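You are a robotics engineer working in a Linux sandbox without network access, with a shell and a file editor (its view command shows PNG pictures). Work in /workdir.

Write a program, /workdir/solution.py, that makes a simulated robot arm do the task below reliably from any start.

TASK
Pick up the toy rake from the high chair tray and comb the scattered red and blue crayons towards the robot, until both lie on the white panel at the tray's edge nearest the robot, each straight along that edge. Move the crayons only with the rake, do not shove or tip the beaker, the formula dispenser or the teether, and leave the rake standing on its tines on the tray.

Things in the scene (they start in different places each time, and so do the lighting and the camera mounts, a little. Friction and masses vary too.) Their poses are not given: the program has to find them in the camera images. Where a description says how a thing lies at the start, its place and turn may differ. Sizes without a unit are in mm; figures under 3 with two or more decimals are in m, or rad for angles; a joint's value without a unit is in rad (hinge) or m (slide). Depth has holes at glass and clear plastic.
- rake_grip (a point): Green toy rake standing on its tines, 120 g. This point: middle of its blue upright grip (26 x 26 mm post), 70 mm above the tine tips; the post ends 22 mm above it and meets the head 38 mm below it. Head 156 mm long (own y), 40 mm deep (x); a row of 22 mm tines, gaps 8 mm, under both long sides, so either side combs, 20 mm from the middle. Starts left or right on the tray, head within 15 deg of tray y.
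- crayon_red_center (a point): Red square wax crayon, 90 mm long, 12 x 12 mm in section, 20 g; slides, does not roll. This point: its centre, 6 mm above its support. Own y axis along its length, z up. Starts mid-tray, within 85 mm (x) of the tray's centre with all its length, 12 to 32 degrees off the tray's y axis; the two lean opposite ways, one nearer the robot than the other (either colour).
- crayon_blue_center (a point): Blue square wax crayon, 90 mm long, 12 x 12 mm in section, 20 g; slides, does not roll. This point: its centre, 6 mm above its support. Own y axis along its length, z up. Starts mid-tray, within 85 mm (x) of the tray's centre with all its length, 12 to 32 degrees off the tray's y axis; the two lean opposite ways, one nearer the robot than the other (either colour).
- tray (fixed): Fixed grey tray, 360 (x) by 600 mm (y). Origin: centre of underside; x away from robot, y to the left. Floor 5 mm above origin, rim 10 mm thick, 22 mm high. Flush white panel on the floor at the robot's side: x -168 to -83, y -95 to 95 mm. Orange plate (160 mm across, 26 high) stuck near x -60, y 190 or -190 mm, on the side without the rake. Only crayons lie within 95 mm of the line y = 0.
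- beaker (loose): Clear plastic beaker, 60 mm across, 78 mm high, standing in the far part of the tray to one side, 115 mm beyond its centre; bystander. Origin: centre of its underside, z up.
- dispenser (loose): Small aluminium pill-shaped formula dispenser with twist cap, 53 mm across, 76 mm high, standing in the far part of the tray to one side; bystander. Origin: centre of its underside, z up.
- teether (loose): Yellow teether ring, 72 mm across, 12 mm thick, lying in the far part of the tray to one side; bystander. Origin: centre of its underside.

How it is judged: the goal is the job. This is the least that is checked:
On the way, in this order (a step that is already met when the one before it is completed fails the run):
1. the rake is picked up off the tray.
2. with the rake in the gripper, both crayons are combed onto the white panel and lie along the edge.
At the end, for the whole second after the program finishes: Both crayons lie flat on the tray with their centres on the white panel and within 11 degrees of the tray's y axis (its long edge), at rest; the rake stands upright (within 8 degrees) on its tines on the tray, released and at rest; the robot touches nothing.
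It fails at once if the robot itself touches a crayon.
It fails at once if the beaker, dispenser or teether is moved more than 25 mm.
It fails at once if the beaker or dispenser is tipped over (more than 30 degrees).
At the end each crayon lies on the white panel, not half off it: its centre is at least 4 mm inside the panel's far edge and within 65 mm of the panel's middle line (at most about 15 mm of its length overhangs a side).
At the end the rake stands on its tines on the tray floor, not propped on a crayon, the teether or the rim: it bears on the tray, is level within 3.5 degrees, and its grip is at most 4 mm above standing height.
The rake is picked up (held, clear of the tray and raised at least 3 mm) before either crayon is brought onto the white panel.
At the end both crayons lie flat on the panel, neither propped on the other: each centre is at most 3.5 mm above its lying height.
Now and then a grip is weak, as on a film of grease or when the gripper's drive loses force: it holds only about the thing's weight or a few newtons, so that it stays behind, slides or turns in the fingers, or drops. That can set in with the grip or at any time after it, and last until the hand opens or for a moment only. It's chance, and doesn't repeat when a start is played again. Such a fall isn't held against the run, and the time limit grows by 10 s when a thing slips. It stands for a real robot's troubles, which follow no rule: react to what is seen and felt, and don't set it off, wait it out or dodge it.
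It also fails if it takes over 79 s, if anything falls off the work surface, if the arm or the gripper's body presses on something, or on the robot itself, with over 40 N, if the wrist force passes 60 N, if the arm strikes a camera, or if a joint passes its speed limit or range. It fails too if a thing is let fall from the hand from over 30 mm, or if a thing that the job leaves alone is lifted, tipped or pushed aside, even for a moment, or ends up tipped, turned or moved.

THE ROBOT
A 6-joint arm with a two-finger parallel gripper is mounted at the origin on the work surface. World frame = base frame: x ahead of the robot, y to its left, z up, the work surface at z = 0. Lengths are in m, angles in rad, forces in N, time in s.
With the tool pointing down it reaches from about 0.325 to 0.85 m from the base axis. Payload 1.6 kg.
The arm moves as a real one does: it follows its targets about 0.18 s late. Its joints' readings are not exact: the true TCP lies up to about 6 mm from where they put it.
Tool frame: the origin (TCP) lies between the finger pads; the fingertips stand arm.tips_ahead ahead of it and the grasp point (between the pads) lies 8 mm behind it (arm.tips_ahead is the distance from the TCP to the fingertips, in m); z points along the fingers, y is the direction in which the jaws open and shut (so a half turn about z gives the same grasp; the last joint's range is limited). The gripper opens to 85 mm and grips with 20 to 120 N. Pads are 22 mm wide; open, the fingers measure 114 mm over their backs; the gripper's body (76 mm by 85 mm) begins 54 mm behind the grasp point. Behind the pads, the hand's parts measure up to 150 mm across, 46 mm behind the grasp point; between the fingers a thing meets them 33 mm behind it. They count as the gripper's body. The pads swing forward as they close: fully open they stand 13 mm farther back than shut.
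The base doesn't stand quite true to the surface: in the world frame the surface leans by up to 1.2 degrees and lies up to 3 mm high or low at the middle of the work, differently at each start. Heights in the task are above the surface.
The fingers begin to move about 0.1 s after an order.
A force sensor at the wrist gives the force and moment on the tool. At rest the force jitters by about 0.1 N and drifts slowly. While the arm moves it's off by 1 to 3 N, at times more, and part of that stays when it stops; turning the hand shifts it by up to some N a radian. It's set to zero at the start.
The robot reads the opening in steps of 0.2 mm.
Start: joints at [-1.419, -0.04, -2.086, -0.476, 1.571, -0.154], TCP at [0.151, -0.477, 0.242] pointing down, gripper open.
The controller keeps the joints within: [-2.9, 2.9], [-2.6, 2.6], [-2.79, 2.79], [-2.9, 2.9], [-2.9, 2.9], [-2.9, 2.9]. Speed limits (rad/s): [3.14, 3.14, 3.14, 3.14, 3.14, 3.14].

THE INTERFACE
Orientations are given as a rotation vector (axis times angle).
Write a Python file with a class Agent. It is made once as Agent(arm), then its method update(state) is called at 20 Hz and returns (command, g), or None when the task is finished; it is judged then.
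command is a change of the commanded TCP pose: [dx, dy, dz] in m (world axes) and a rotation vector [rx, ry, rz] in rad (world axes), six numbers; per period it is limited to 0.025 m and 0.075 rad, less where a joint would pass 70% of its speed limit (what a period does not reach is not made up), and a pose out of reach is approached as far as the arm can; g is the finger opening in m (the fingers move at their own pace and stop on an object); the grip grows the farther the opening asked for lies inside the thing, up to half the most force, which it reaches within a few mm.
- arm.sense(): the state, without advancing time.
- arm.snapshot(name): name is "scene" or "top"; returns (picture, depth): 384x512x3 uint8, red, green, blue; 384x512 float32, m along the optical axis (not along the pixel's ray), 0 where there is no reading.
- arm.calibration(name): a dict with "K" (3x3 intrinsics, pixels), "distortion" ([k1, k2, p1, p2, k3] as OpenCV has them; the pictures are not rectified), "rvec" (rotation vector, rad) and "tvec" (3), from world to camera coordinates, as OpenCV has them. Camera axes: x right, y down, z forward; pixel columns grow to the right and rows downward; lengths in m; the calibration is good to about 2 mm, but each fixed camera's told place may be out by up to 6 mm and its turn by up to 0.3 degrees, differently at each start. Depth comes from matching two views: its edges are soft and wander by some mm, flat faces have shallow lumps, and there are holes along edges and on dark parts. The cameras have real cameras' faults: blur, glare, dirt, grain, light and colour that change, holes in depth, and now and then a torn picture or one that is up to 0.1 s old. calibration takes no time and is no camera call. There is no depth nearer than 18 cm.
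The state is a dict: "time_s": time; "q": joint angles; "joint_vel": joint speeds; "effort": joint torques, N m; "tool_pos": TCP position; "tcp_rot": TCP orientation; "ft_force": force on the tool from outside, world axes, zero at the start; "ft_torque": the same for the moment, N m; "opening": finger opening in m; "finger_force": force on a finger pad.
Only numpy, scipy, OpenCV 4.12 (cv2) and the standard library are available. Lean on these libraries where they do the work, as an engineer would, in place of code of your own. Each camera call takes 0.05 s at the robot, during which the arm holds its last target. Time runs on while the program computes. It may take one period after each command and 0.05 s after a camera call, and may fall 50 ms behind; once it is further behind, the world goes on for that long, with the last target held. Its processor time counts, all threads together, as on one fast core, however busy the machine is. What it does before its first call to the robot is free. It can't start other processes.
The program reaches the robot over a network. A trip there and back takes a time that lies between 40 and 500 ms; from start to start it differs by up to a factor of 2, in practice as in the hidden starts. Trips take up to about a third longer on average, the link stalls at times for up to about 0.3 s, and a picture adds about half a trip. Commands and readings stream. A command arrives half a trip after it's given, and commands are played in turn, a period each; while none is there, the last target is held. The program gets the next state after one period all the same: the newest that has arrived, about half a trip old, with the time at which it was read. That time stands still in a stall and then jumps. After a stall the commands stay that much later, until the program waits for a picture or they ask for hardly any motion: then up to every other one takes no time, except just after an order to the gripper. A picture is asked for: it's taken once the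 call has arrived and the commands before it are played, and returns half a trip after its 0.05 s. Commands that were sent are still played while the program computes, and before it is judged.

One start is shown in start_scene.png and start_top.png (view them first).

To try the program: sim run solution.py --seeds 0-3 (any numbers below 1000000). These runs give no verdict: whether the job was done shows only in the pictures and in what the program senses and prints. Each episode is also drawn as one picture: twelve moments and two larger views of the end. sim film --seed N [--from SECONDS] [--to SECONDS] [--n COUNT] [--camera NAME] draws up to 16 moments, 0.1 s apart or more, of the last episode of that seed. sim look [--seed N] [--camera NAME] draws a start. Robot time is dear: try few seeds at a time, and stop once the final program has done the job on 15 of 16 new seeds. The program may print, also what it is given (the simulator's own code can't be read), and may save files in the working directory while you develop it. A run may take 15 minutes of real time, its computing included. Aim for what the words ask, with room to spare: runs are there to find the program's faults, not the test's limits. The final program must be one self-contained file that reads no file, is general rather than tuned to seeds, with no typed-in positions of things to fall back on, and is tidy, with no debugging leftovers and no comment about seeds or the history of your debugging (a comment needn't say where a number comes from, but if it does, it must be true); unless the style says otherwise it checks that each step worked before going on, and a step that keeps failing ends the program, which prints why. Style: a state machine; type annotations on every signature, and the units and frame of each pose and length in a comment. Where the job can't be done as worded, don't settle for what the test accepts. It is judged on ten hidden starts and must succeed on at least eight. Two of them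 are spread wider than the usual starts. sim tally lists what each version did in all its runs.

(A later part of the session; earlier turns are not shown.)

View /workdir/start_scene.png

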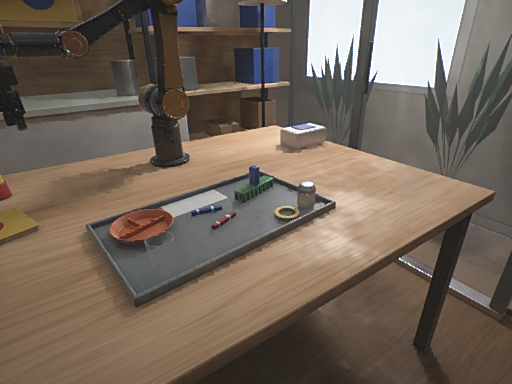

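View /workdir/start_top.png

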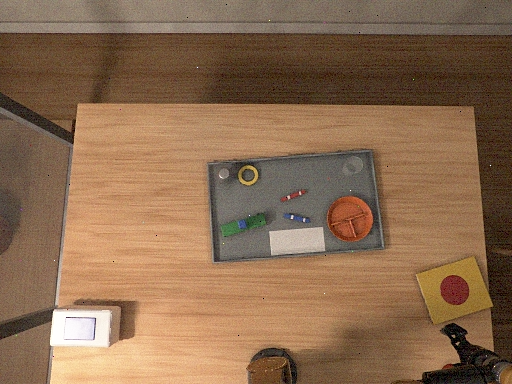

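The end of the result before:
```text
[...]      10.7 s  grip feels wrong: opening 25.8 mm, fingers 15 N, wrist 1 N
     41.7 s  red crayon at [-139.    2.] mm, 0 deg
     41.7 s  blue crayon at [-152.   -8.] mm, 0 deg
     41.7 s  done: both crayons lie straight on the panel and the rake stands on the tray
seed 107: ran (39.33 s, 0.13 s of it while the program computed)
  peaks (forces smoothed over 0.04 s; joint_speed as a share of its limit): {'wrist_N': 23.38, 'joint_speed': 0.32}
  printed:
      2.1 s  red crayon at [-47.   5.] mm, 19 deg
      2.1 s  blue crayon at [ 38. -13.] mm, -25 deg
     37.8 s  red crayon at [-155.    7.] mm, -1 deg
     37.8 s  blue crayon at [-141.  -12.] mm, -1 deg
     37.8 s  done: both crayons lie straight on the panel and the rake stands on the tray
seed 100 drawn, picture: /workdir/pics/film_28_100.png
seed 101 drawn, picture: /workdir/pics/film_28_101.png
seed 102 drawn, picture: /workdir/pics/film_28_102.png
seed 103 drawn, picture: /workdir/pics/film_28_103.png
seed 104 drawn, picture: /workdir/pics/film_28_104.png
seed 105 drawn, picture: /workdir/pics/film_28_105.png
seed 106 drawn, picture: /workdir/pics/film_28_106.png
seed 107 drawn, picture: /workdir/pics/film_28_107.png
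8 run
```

```bash
cd /workdir; sim film --seed 105 --from 15 --to 45 --n 16 --camera scene; cat > mont.py <<'E'
import cv2,sys,glob,numpy as np
ims=[]
for f in sys.argv[1:]:
    im=cv2.imread(f);h=im.shape[0];e=im[h-450:]
    t=np.hstack([cv2.resize(e[120:370,150:470],None,fx=1.45,fy=1.45,interpolation=cv2.INTER_CUBIC),cv2.resize(e[140:390,720:1040],None,fx=1.45,fy=1.45,interpolation=cv2.INTER_CUBIC)])
    cv2.putText(t,f[-7:-4],(5,22),0,.8,(0,255,255),2);ims.append(t)
cv2.imwrite('a.png',np.vstack([np.hstack(ims[i:i+2]) for i in range(0,len(ims),2)]))
E
python3 mont.py pics/film_28_10?.png; ls -t pics | head -1
```

View /workdir/a.png

```text
picture: /workdir/pics/part_2_105.png
part_2_105.png
```

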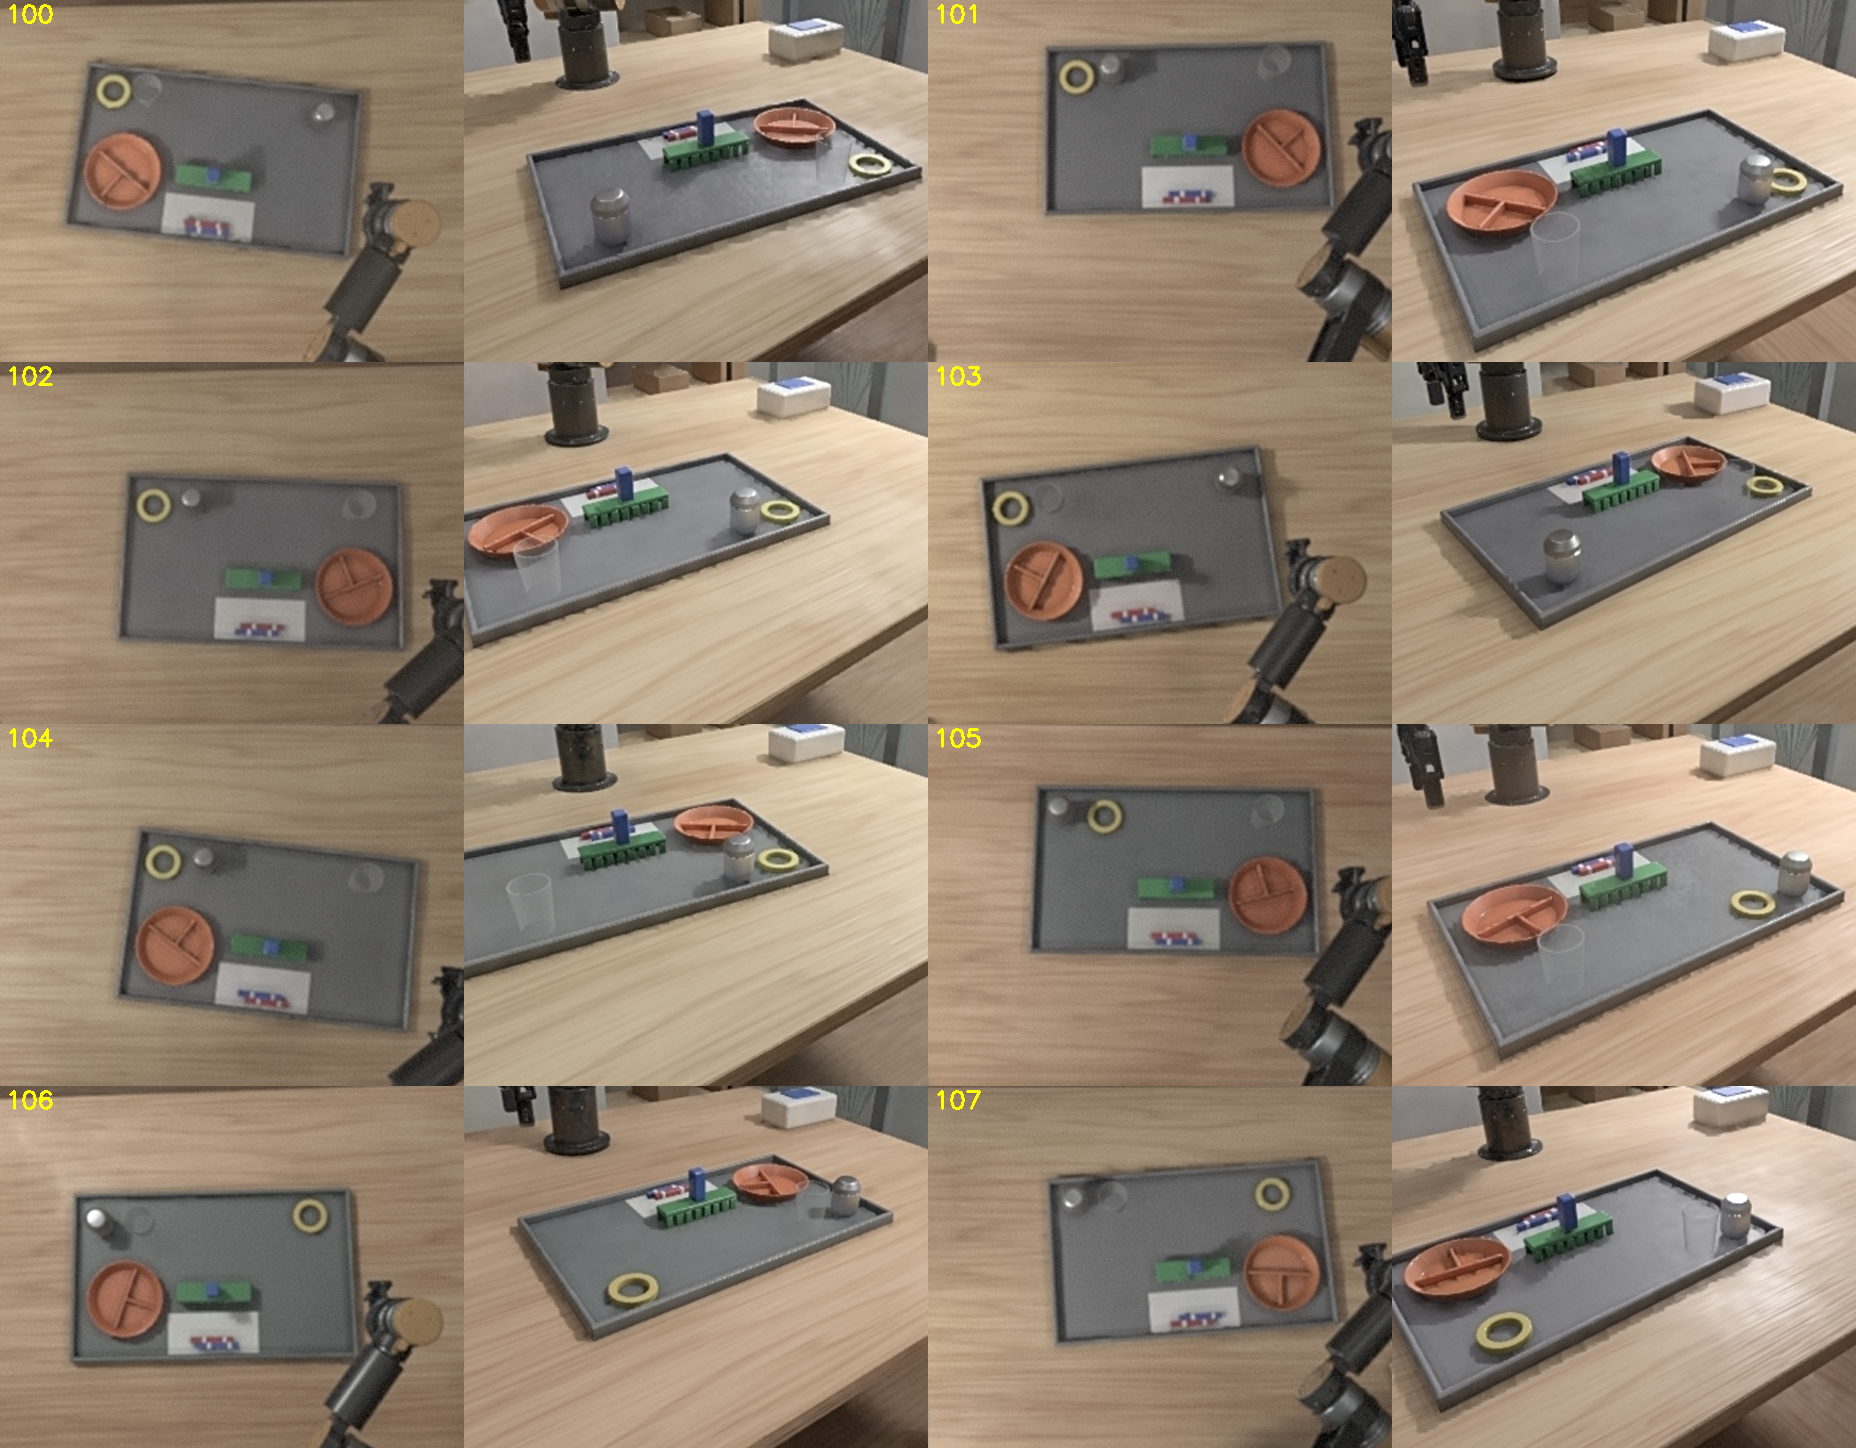

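View /workdir/pics/part_2_105.png

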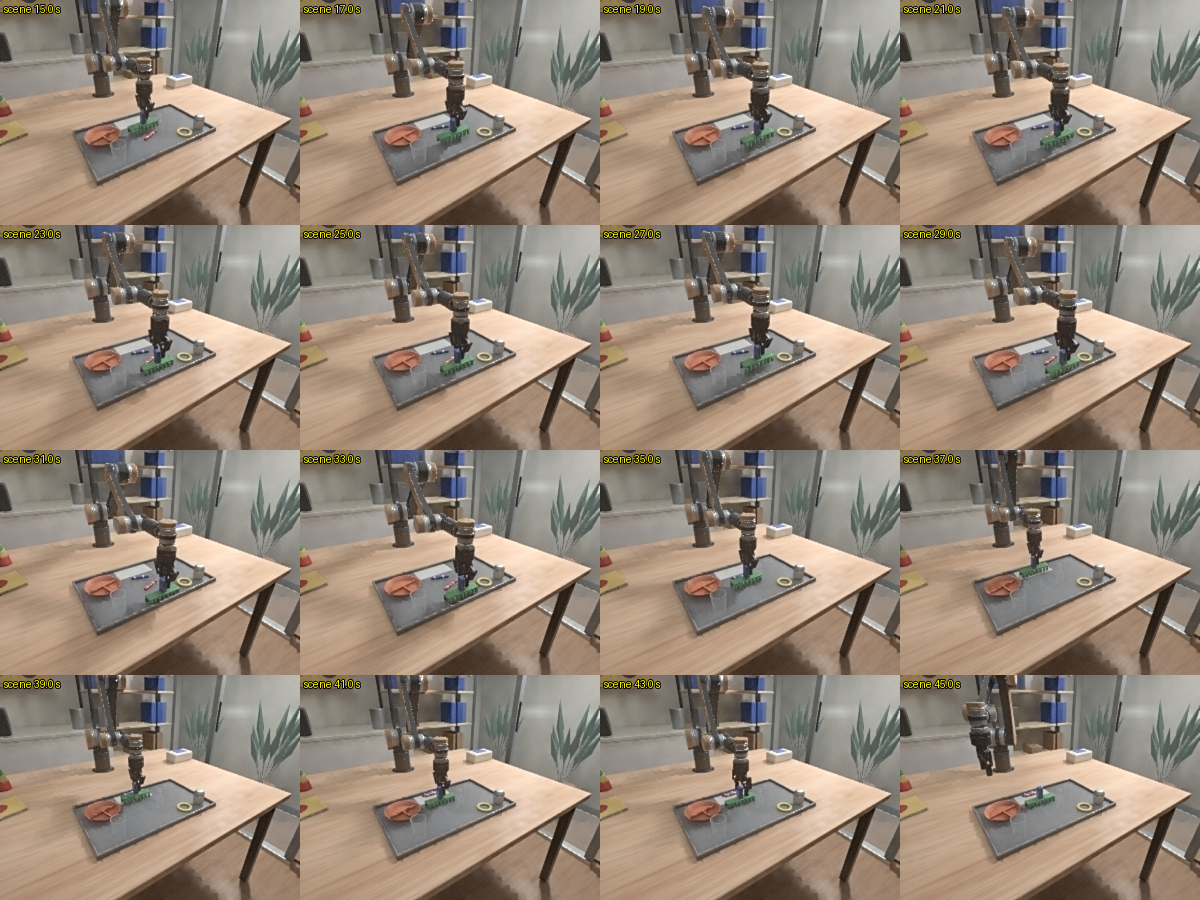

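```bash
cd /workdir; sim run solution.py --seeds 108-115 | tee o.txt | grep -v drawn; python3 mont.py $(grep -o '/workdir/pics/.*png' o.txt)
```

View /workdir/a.png

```text
seed 108: ran (39.57 s, 0.21 s of it while the program computed)
  peaks (forces smoothed over 0.04 s; joint_speed as a share of its limit): {'wrist_N': 26.28, 'joint_speed': 0.3}
  printed:
      2.2 s  red crayon at [-46.  12.] mm, 19 deg
      2.2 s  blue crayon at [37.  5.] mm, -30 deg
     38.1 s  red crayon at [-154.    9.] mm, -0 deg
     38.1 s  blue crayon at [-141.   -5.] mm, -1 deg
     38.1 s  done: both crayons lie straight on the panel and the rake stands on the tray
seed 109: ran (34.05 s, 0.16 s of it while the program computed)
  peaks (forces smoothed over 0.04 s; joint_speed as a share of its limit): {'wrist_N': 12.58, 'joint_speed': 0.29}
  printed:
      1.3 s  red crayon at [-45.   5.] mm, 30 deg
      1.3 s  blue crayon at [35. -2.] mm, -21 deg
     32.6 s  red crayon at [-155.    5.] mm, 1 deg
     32.6 s  blue crayon at [-141.   -5.] mm, -1 deg
     32.6 s  done: both crayons lie straight on the panel and the rake stands on the tray
seed 110: ran (38.19 s, 0.12 s of it while the program computed)
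  peaks (forces smoothed over 0.04 s; joint_speed as a share of its limit): {'wrist_N': 19.96, 'joint_speed': 0.33}
  printed:
      2.2 s  red crayon at [45.  4.] mm, 22 deg
      2.2 s  blue crayon at [-39.  -2.] mm, -15 deg
     36.8 s  red crayon at [-139.    3.] mm, -0 deg
     36.8 s  blue crayon at [-153.   -4.] mm, -0 deg
     36.8 s  done: both crayons lie straight on the panel and the rake stands on the tray
seed 111: ran (37.03 s, 0.11 s of it while the program computed)
  peaks (forces smoothed over 0.04 s; joint_speed as a share of its limit): {'wrist_N': 19.71, 'joint_speed': 0.28}
  printed:
      2.1 s  red crayon at [-42.  -5.] mm, 18 deg
      2.1 s  blue crayon at [44.  6.] mm, -14 deg
     35.5 s  red crayon at [-154.   -7.] mm, 1 deg
     35.5 s  blue crayon at [-140.    3.] mm, 0 deg
     35.5 s  done: both crayons lie straight on the panel and the rake stands on the tray
seed 112: ran (37.31 s, 0.17 s of it while the program computed)
  peaks (forces smoothed over 0.04 s; joint_speed as a share of its limit): {'wrist_N': 15.94, 'joint_speed': 0.29}
  printed:
      1.7 s  red crayon at [-36.  13.] mm, 16 deg
      1.7 s  blue crayon at [46. 12.] mm, -28 deg
     35.9 s  red crayon at [-154.    6.] mm, -1 deg
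     35.9 s  blue crayon at [-140.   -6.] mm, -2 deg
     35.9 s  done: both crayons lie straight on the panel and the rake stands on the tray
seed 113: ran (36.38 s, 0.12 s of it while the program computed)
  peaks (forces smoothed over 0.04 s; joint_speed as a share of its limit): {'wrist_N': 23.07, 'joint_speed': 0.29}
  printed:
      1.6 s  red crayon at [ 45. -10.] mm, 27 deg
      1.6 s  blue crayon at [-47.  -9.] mm, -16 deg
     34.9 s  red crayon at [-139.   -3.] mm, 1 deg
     34.9 s  blue crayon at [-153.   -6.] mm, 0 deg
     34.9 s  done: both crayons lie straight on the panel and the rake stands on the tray
seed 114: ran (34.87 s, 0.17 s of it while the program computed)
  peaks (forces smoothed over 0.04 s; joint_speed as a share of its limit): {'wrist_N': 13.63, 'joint_speed': 0.31}
  printed:
      1.4 s  red crayon at [-47.  -6.] mm, 28 deg
      1.4 s  blue crayon at [35. 13.] mm, -21 deg
     33.5 s  red crayon at [-155.  -11.] mm, 0 deg
     33.5 s  blue crayon at [-141.    7.] mm, 1 deg
     33.5 s  done: both crayons lie straight on the panel and the rake stands on the tray
seed 115: ran (37.19 s, 0.18 s of it while the program computed)
  peaks (forces smoothed over 0.04 s; joint_speed as a share of its limit): {'wrist_N': 15.31, 'joint_speed': 0.29}
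  printed:
      1.7 s  red crayon at [48. 10.] mm, 26 deg
      1.7 s  blue crayon at [-46.  -2.] mm, -27 deg
     35.8 s  red crayon at [-140.    6.] mm, 1 deg
     35.8 s  blue crayon at [-154.   -6.] mm, 0 deg
     35.8 s  done: both crayons lie straight on the panel and the rake stands on the tray
8 run
```

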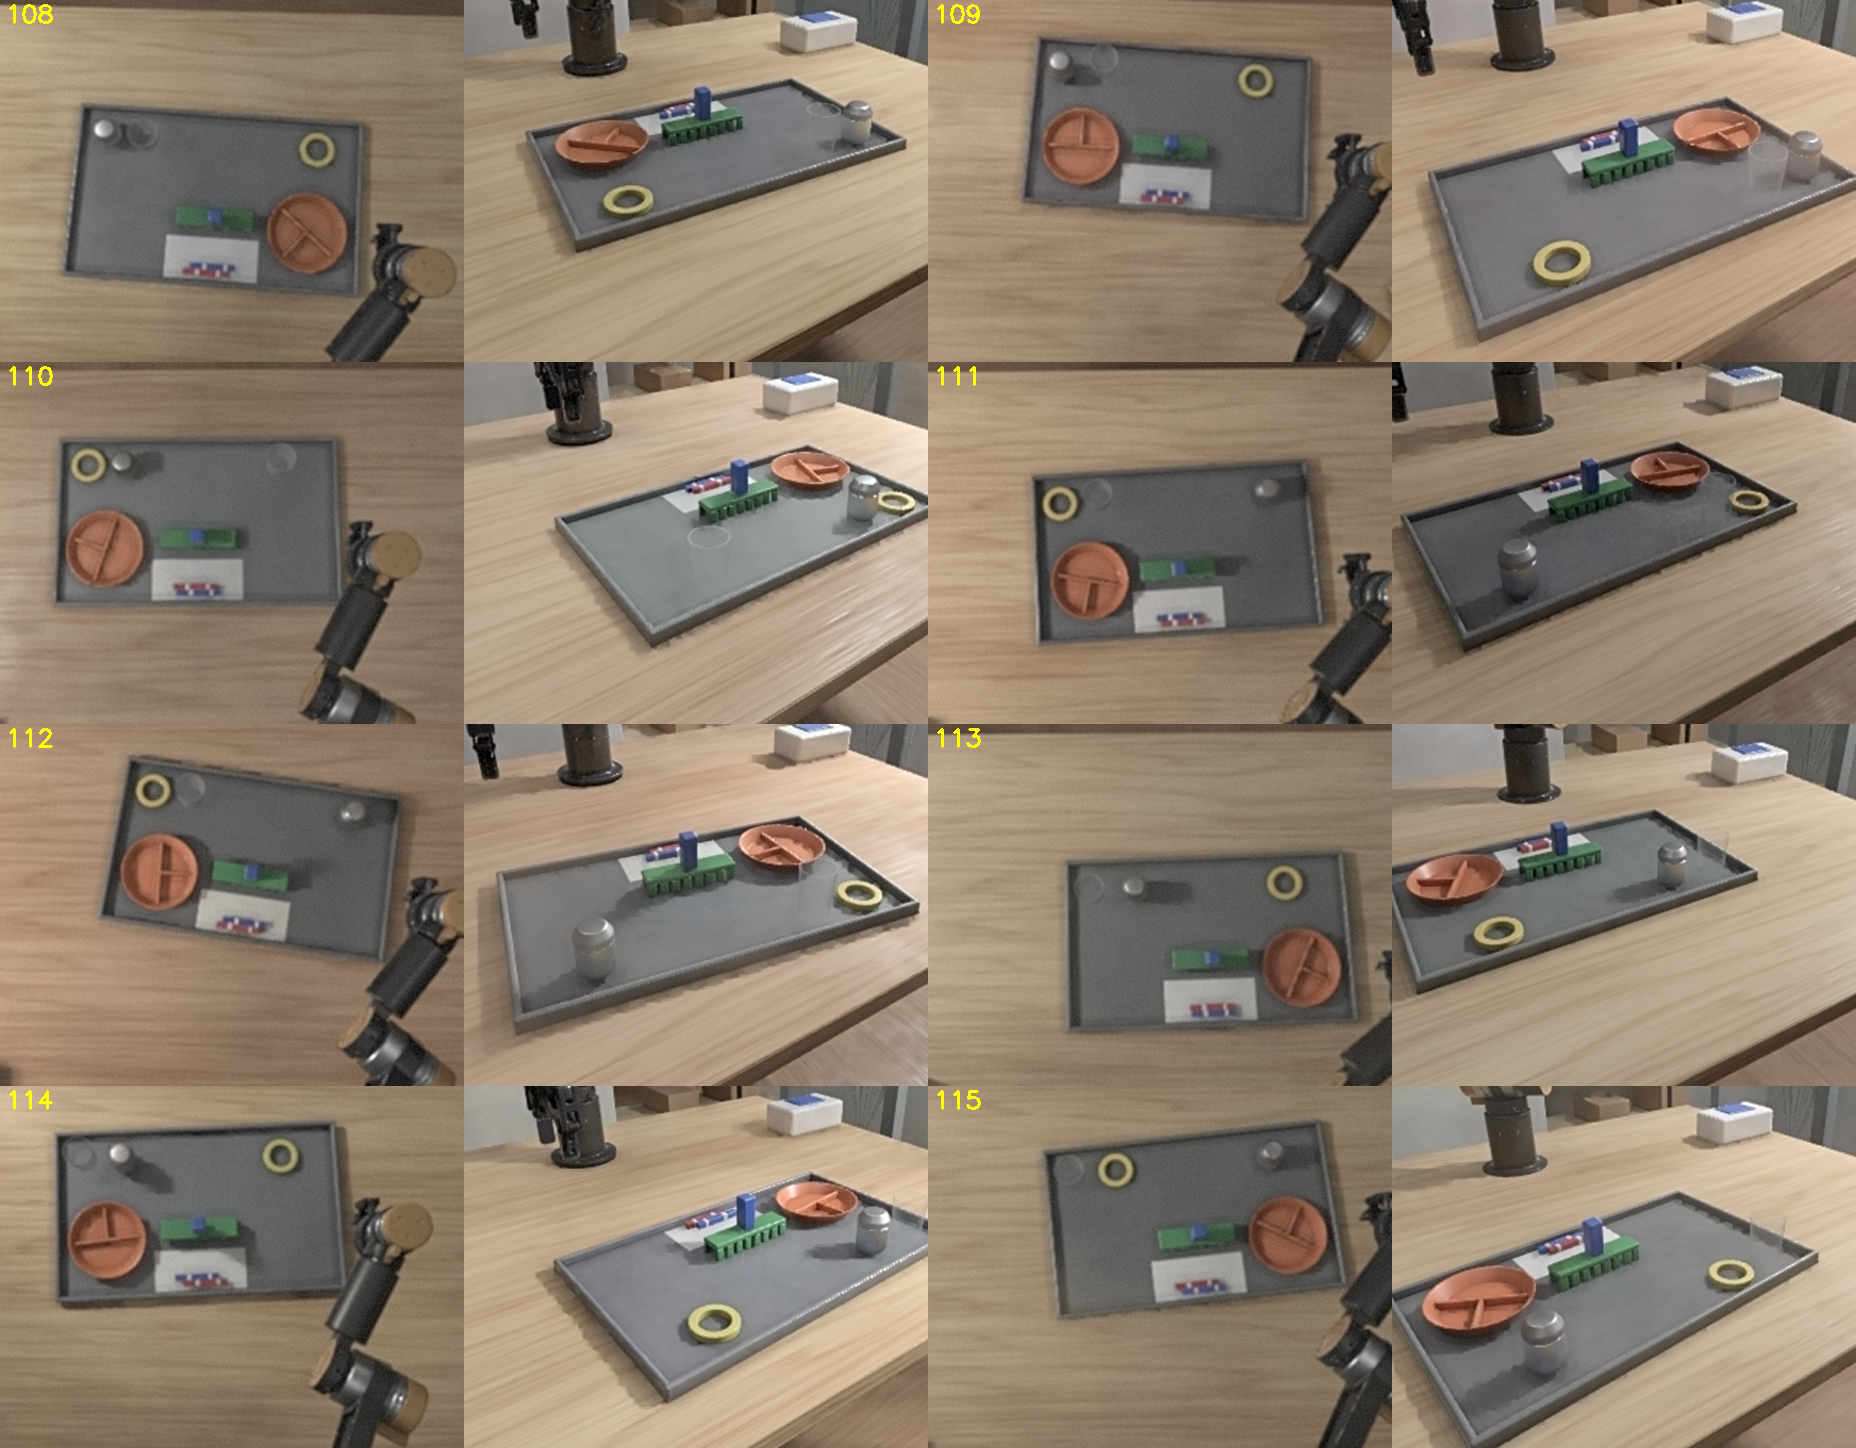

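```bash
cd /workdir; sim tally solution.py; python3 - <<'E'
import ast,re
s=open('solution.py').read();t=ast.parse(s)
print('unannotated',[n.name for n in ast.walk(t) if isinstance(n,ast.FunctionDef) and (n.returns is None or any(a.annotation is None and a.arg!='self' for a in n.args.args))])
print('unused',[w for w in set(re.findall(r'\b[A-Z_]{4,}\b',s)) if len(re.findall(r'\b'+w+r'\b',s))<2], re.findall(r'seed|open\(|pickle',s), len(s.splitlines()))
E
mkdir -p dev; mv capture.py dev.py perc.py part1.py probe.py wrap.py inj.py t_?.py v*.py mont.py o*.txt [abc].png data dev/; rm -rf __pycache__; ls
```

```text
version 1, capture.py: 6 runs, on seeds 0-5; peak wrist force 0 N, highest fall 0 mm, largest shift of a thing to be left alone 0 mm
version 2, probe.py: 2 runs, on seeds 0-1; peak wrist force 12 N, highest fall 0 mm, largest shift of a thing to be left alone 0 mm
version 3, wrap.py: 4 runs, on seeds 1-4; peak wrist force 20 N, highest fall 0 mm, largest shift of a thing to be left alone 0 mm
version 4, t_d.py: 1 runs, on seeds 13; peak wrist force 23 N, highest fall 0 mm, largest shift of a thing to be left alone 0 mm
version 5, t_c.py: 1 runs, on seeds 12; peak wrist force 16 N, highest fall 11 mm, largest shift of a thing to be left alone 0 mm
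version 6, t_b.py: 1 runs, on seeds 11; peak wrist force 14 N, highest fall 3 mm, largest shift of a thing to be left alone 0 mm
version 7, t_a.py: 1 runs, on seeds 10; peak wrist force 14 N, highest fall 12 mm, largest shift of a thing to be left alone 0 mm
version 8, t_d.py: 1 runs, on seeds 17; peak wrist force 15 N, highest fall 0 mm, largest shift of a thing to be left alone 0 mm
version 9, t_b.py: 1 runs, on seeds 15; peak wrist force 19 N, highest fall 0 mm, largest shift of a thing to be left alone 0 mm
version 10, t_a.py: 1 runs, on seeds 14; peak wrist force 17 N, highest fall 1 mm, largest shift of a thing to be left alone 0 mm
version 11, t_c.py: 1 runs, on seeds 16; peak wrist force 27 N, highest fall 0 mm, largest shift of a thing to be left alone 0 mm
version 12, solution.py as it stands: 16 runs, on seeds 100-115; peak wrist force 26 N, highest fall 1 mm, largest shift of a thing to be left alone 0 mm
unannotated []
unused ['BORDER_CONSTANT', 'INTER_LINEAR'] [] 800
dev
pics
solution.py
start_scene.png
start_top.png
```

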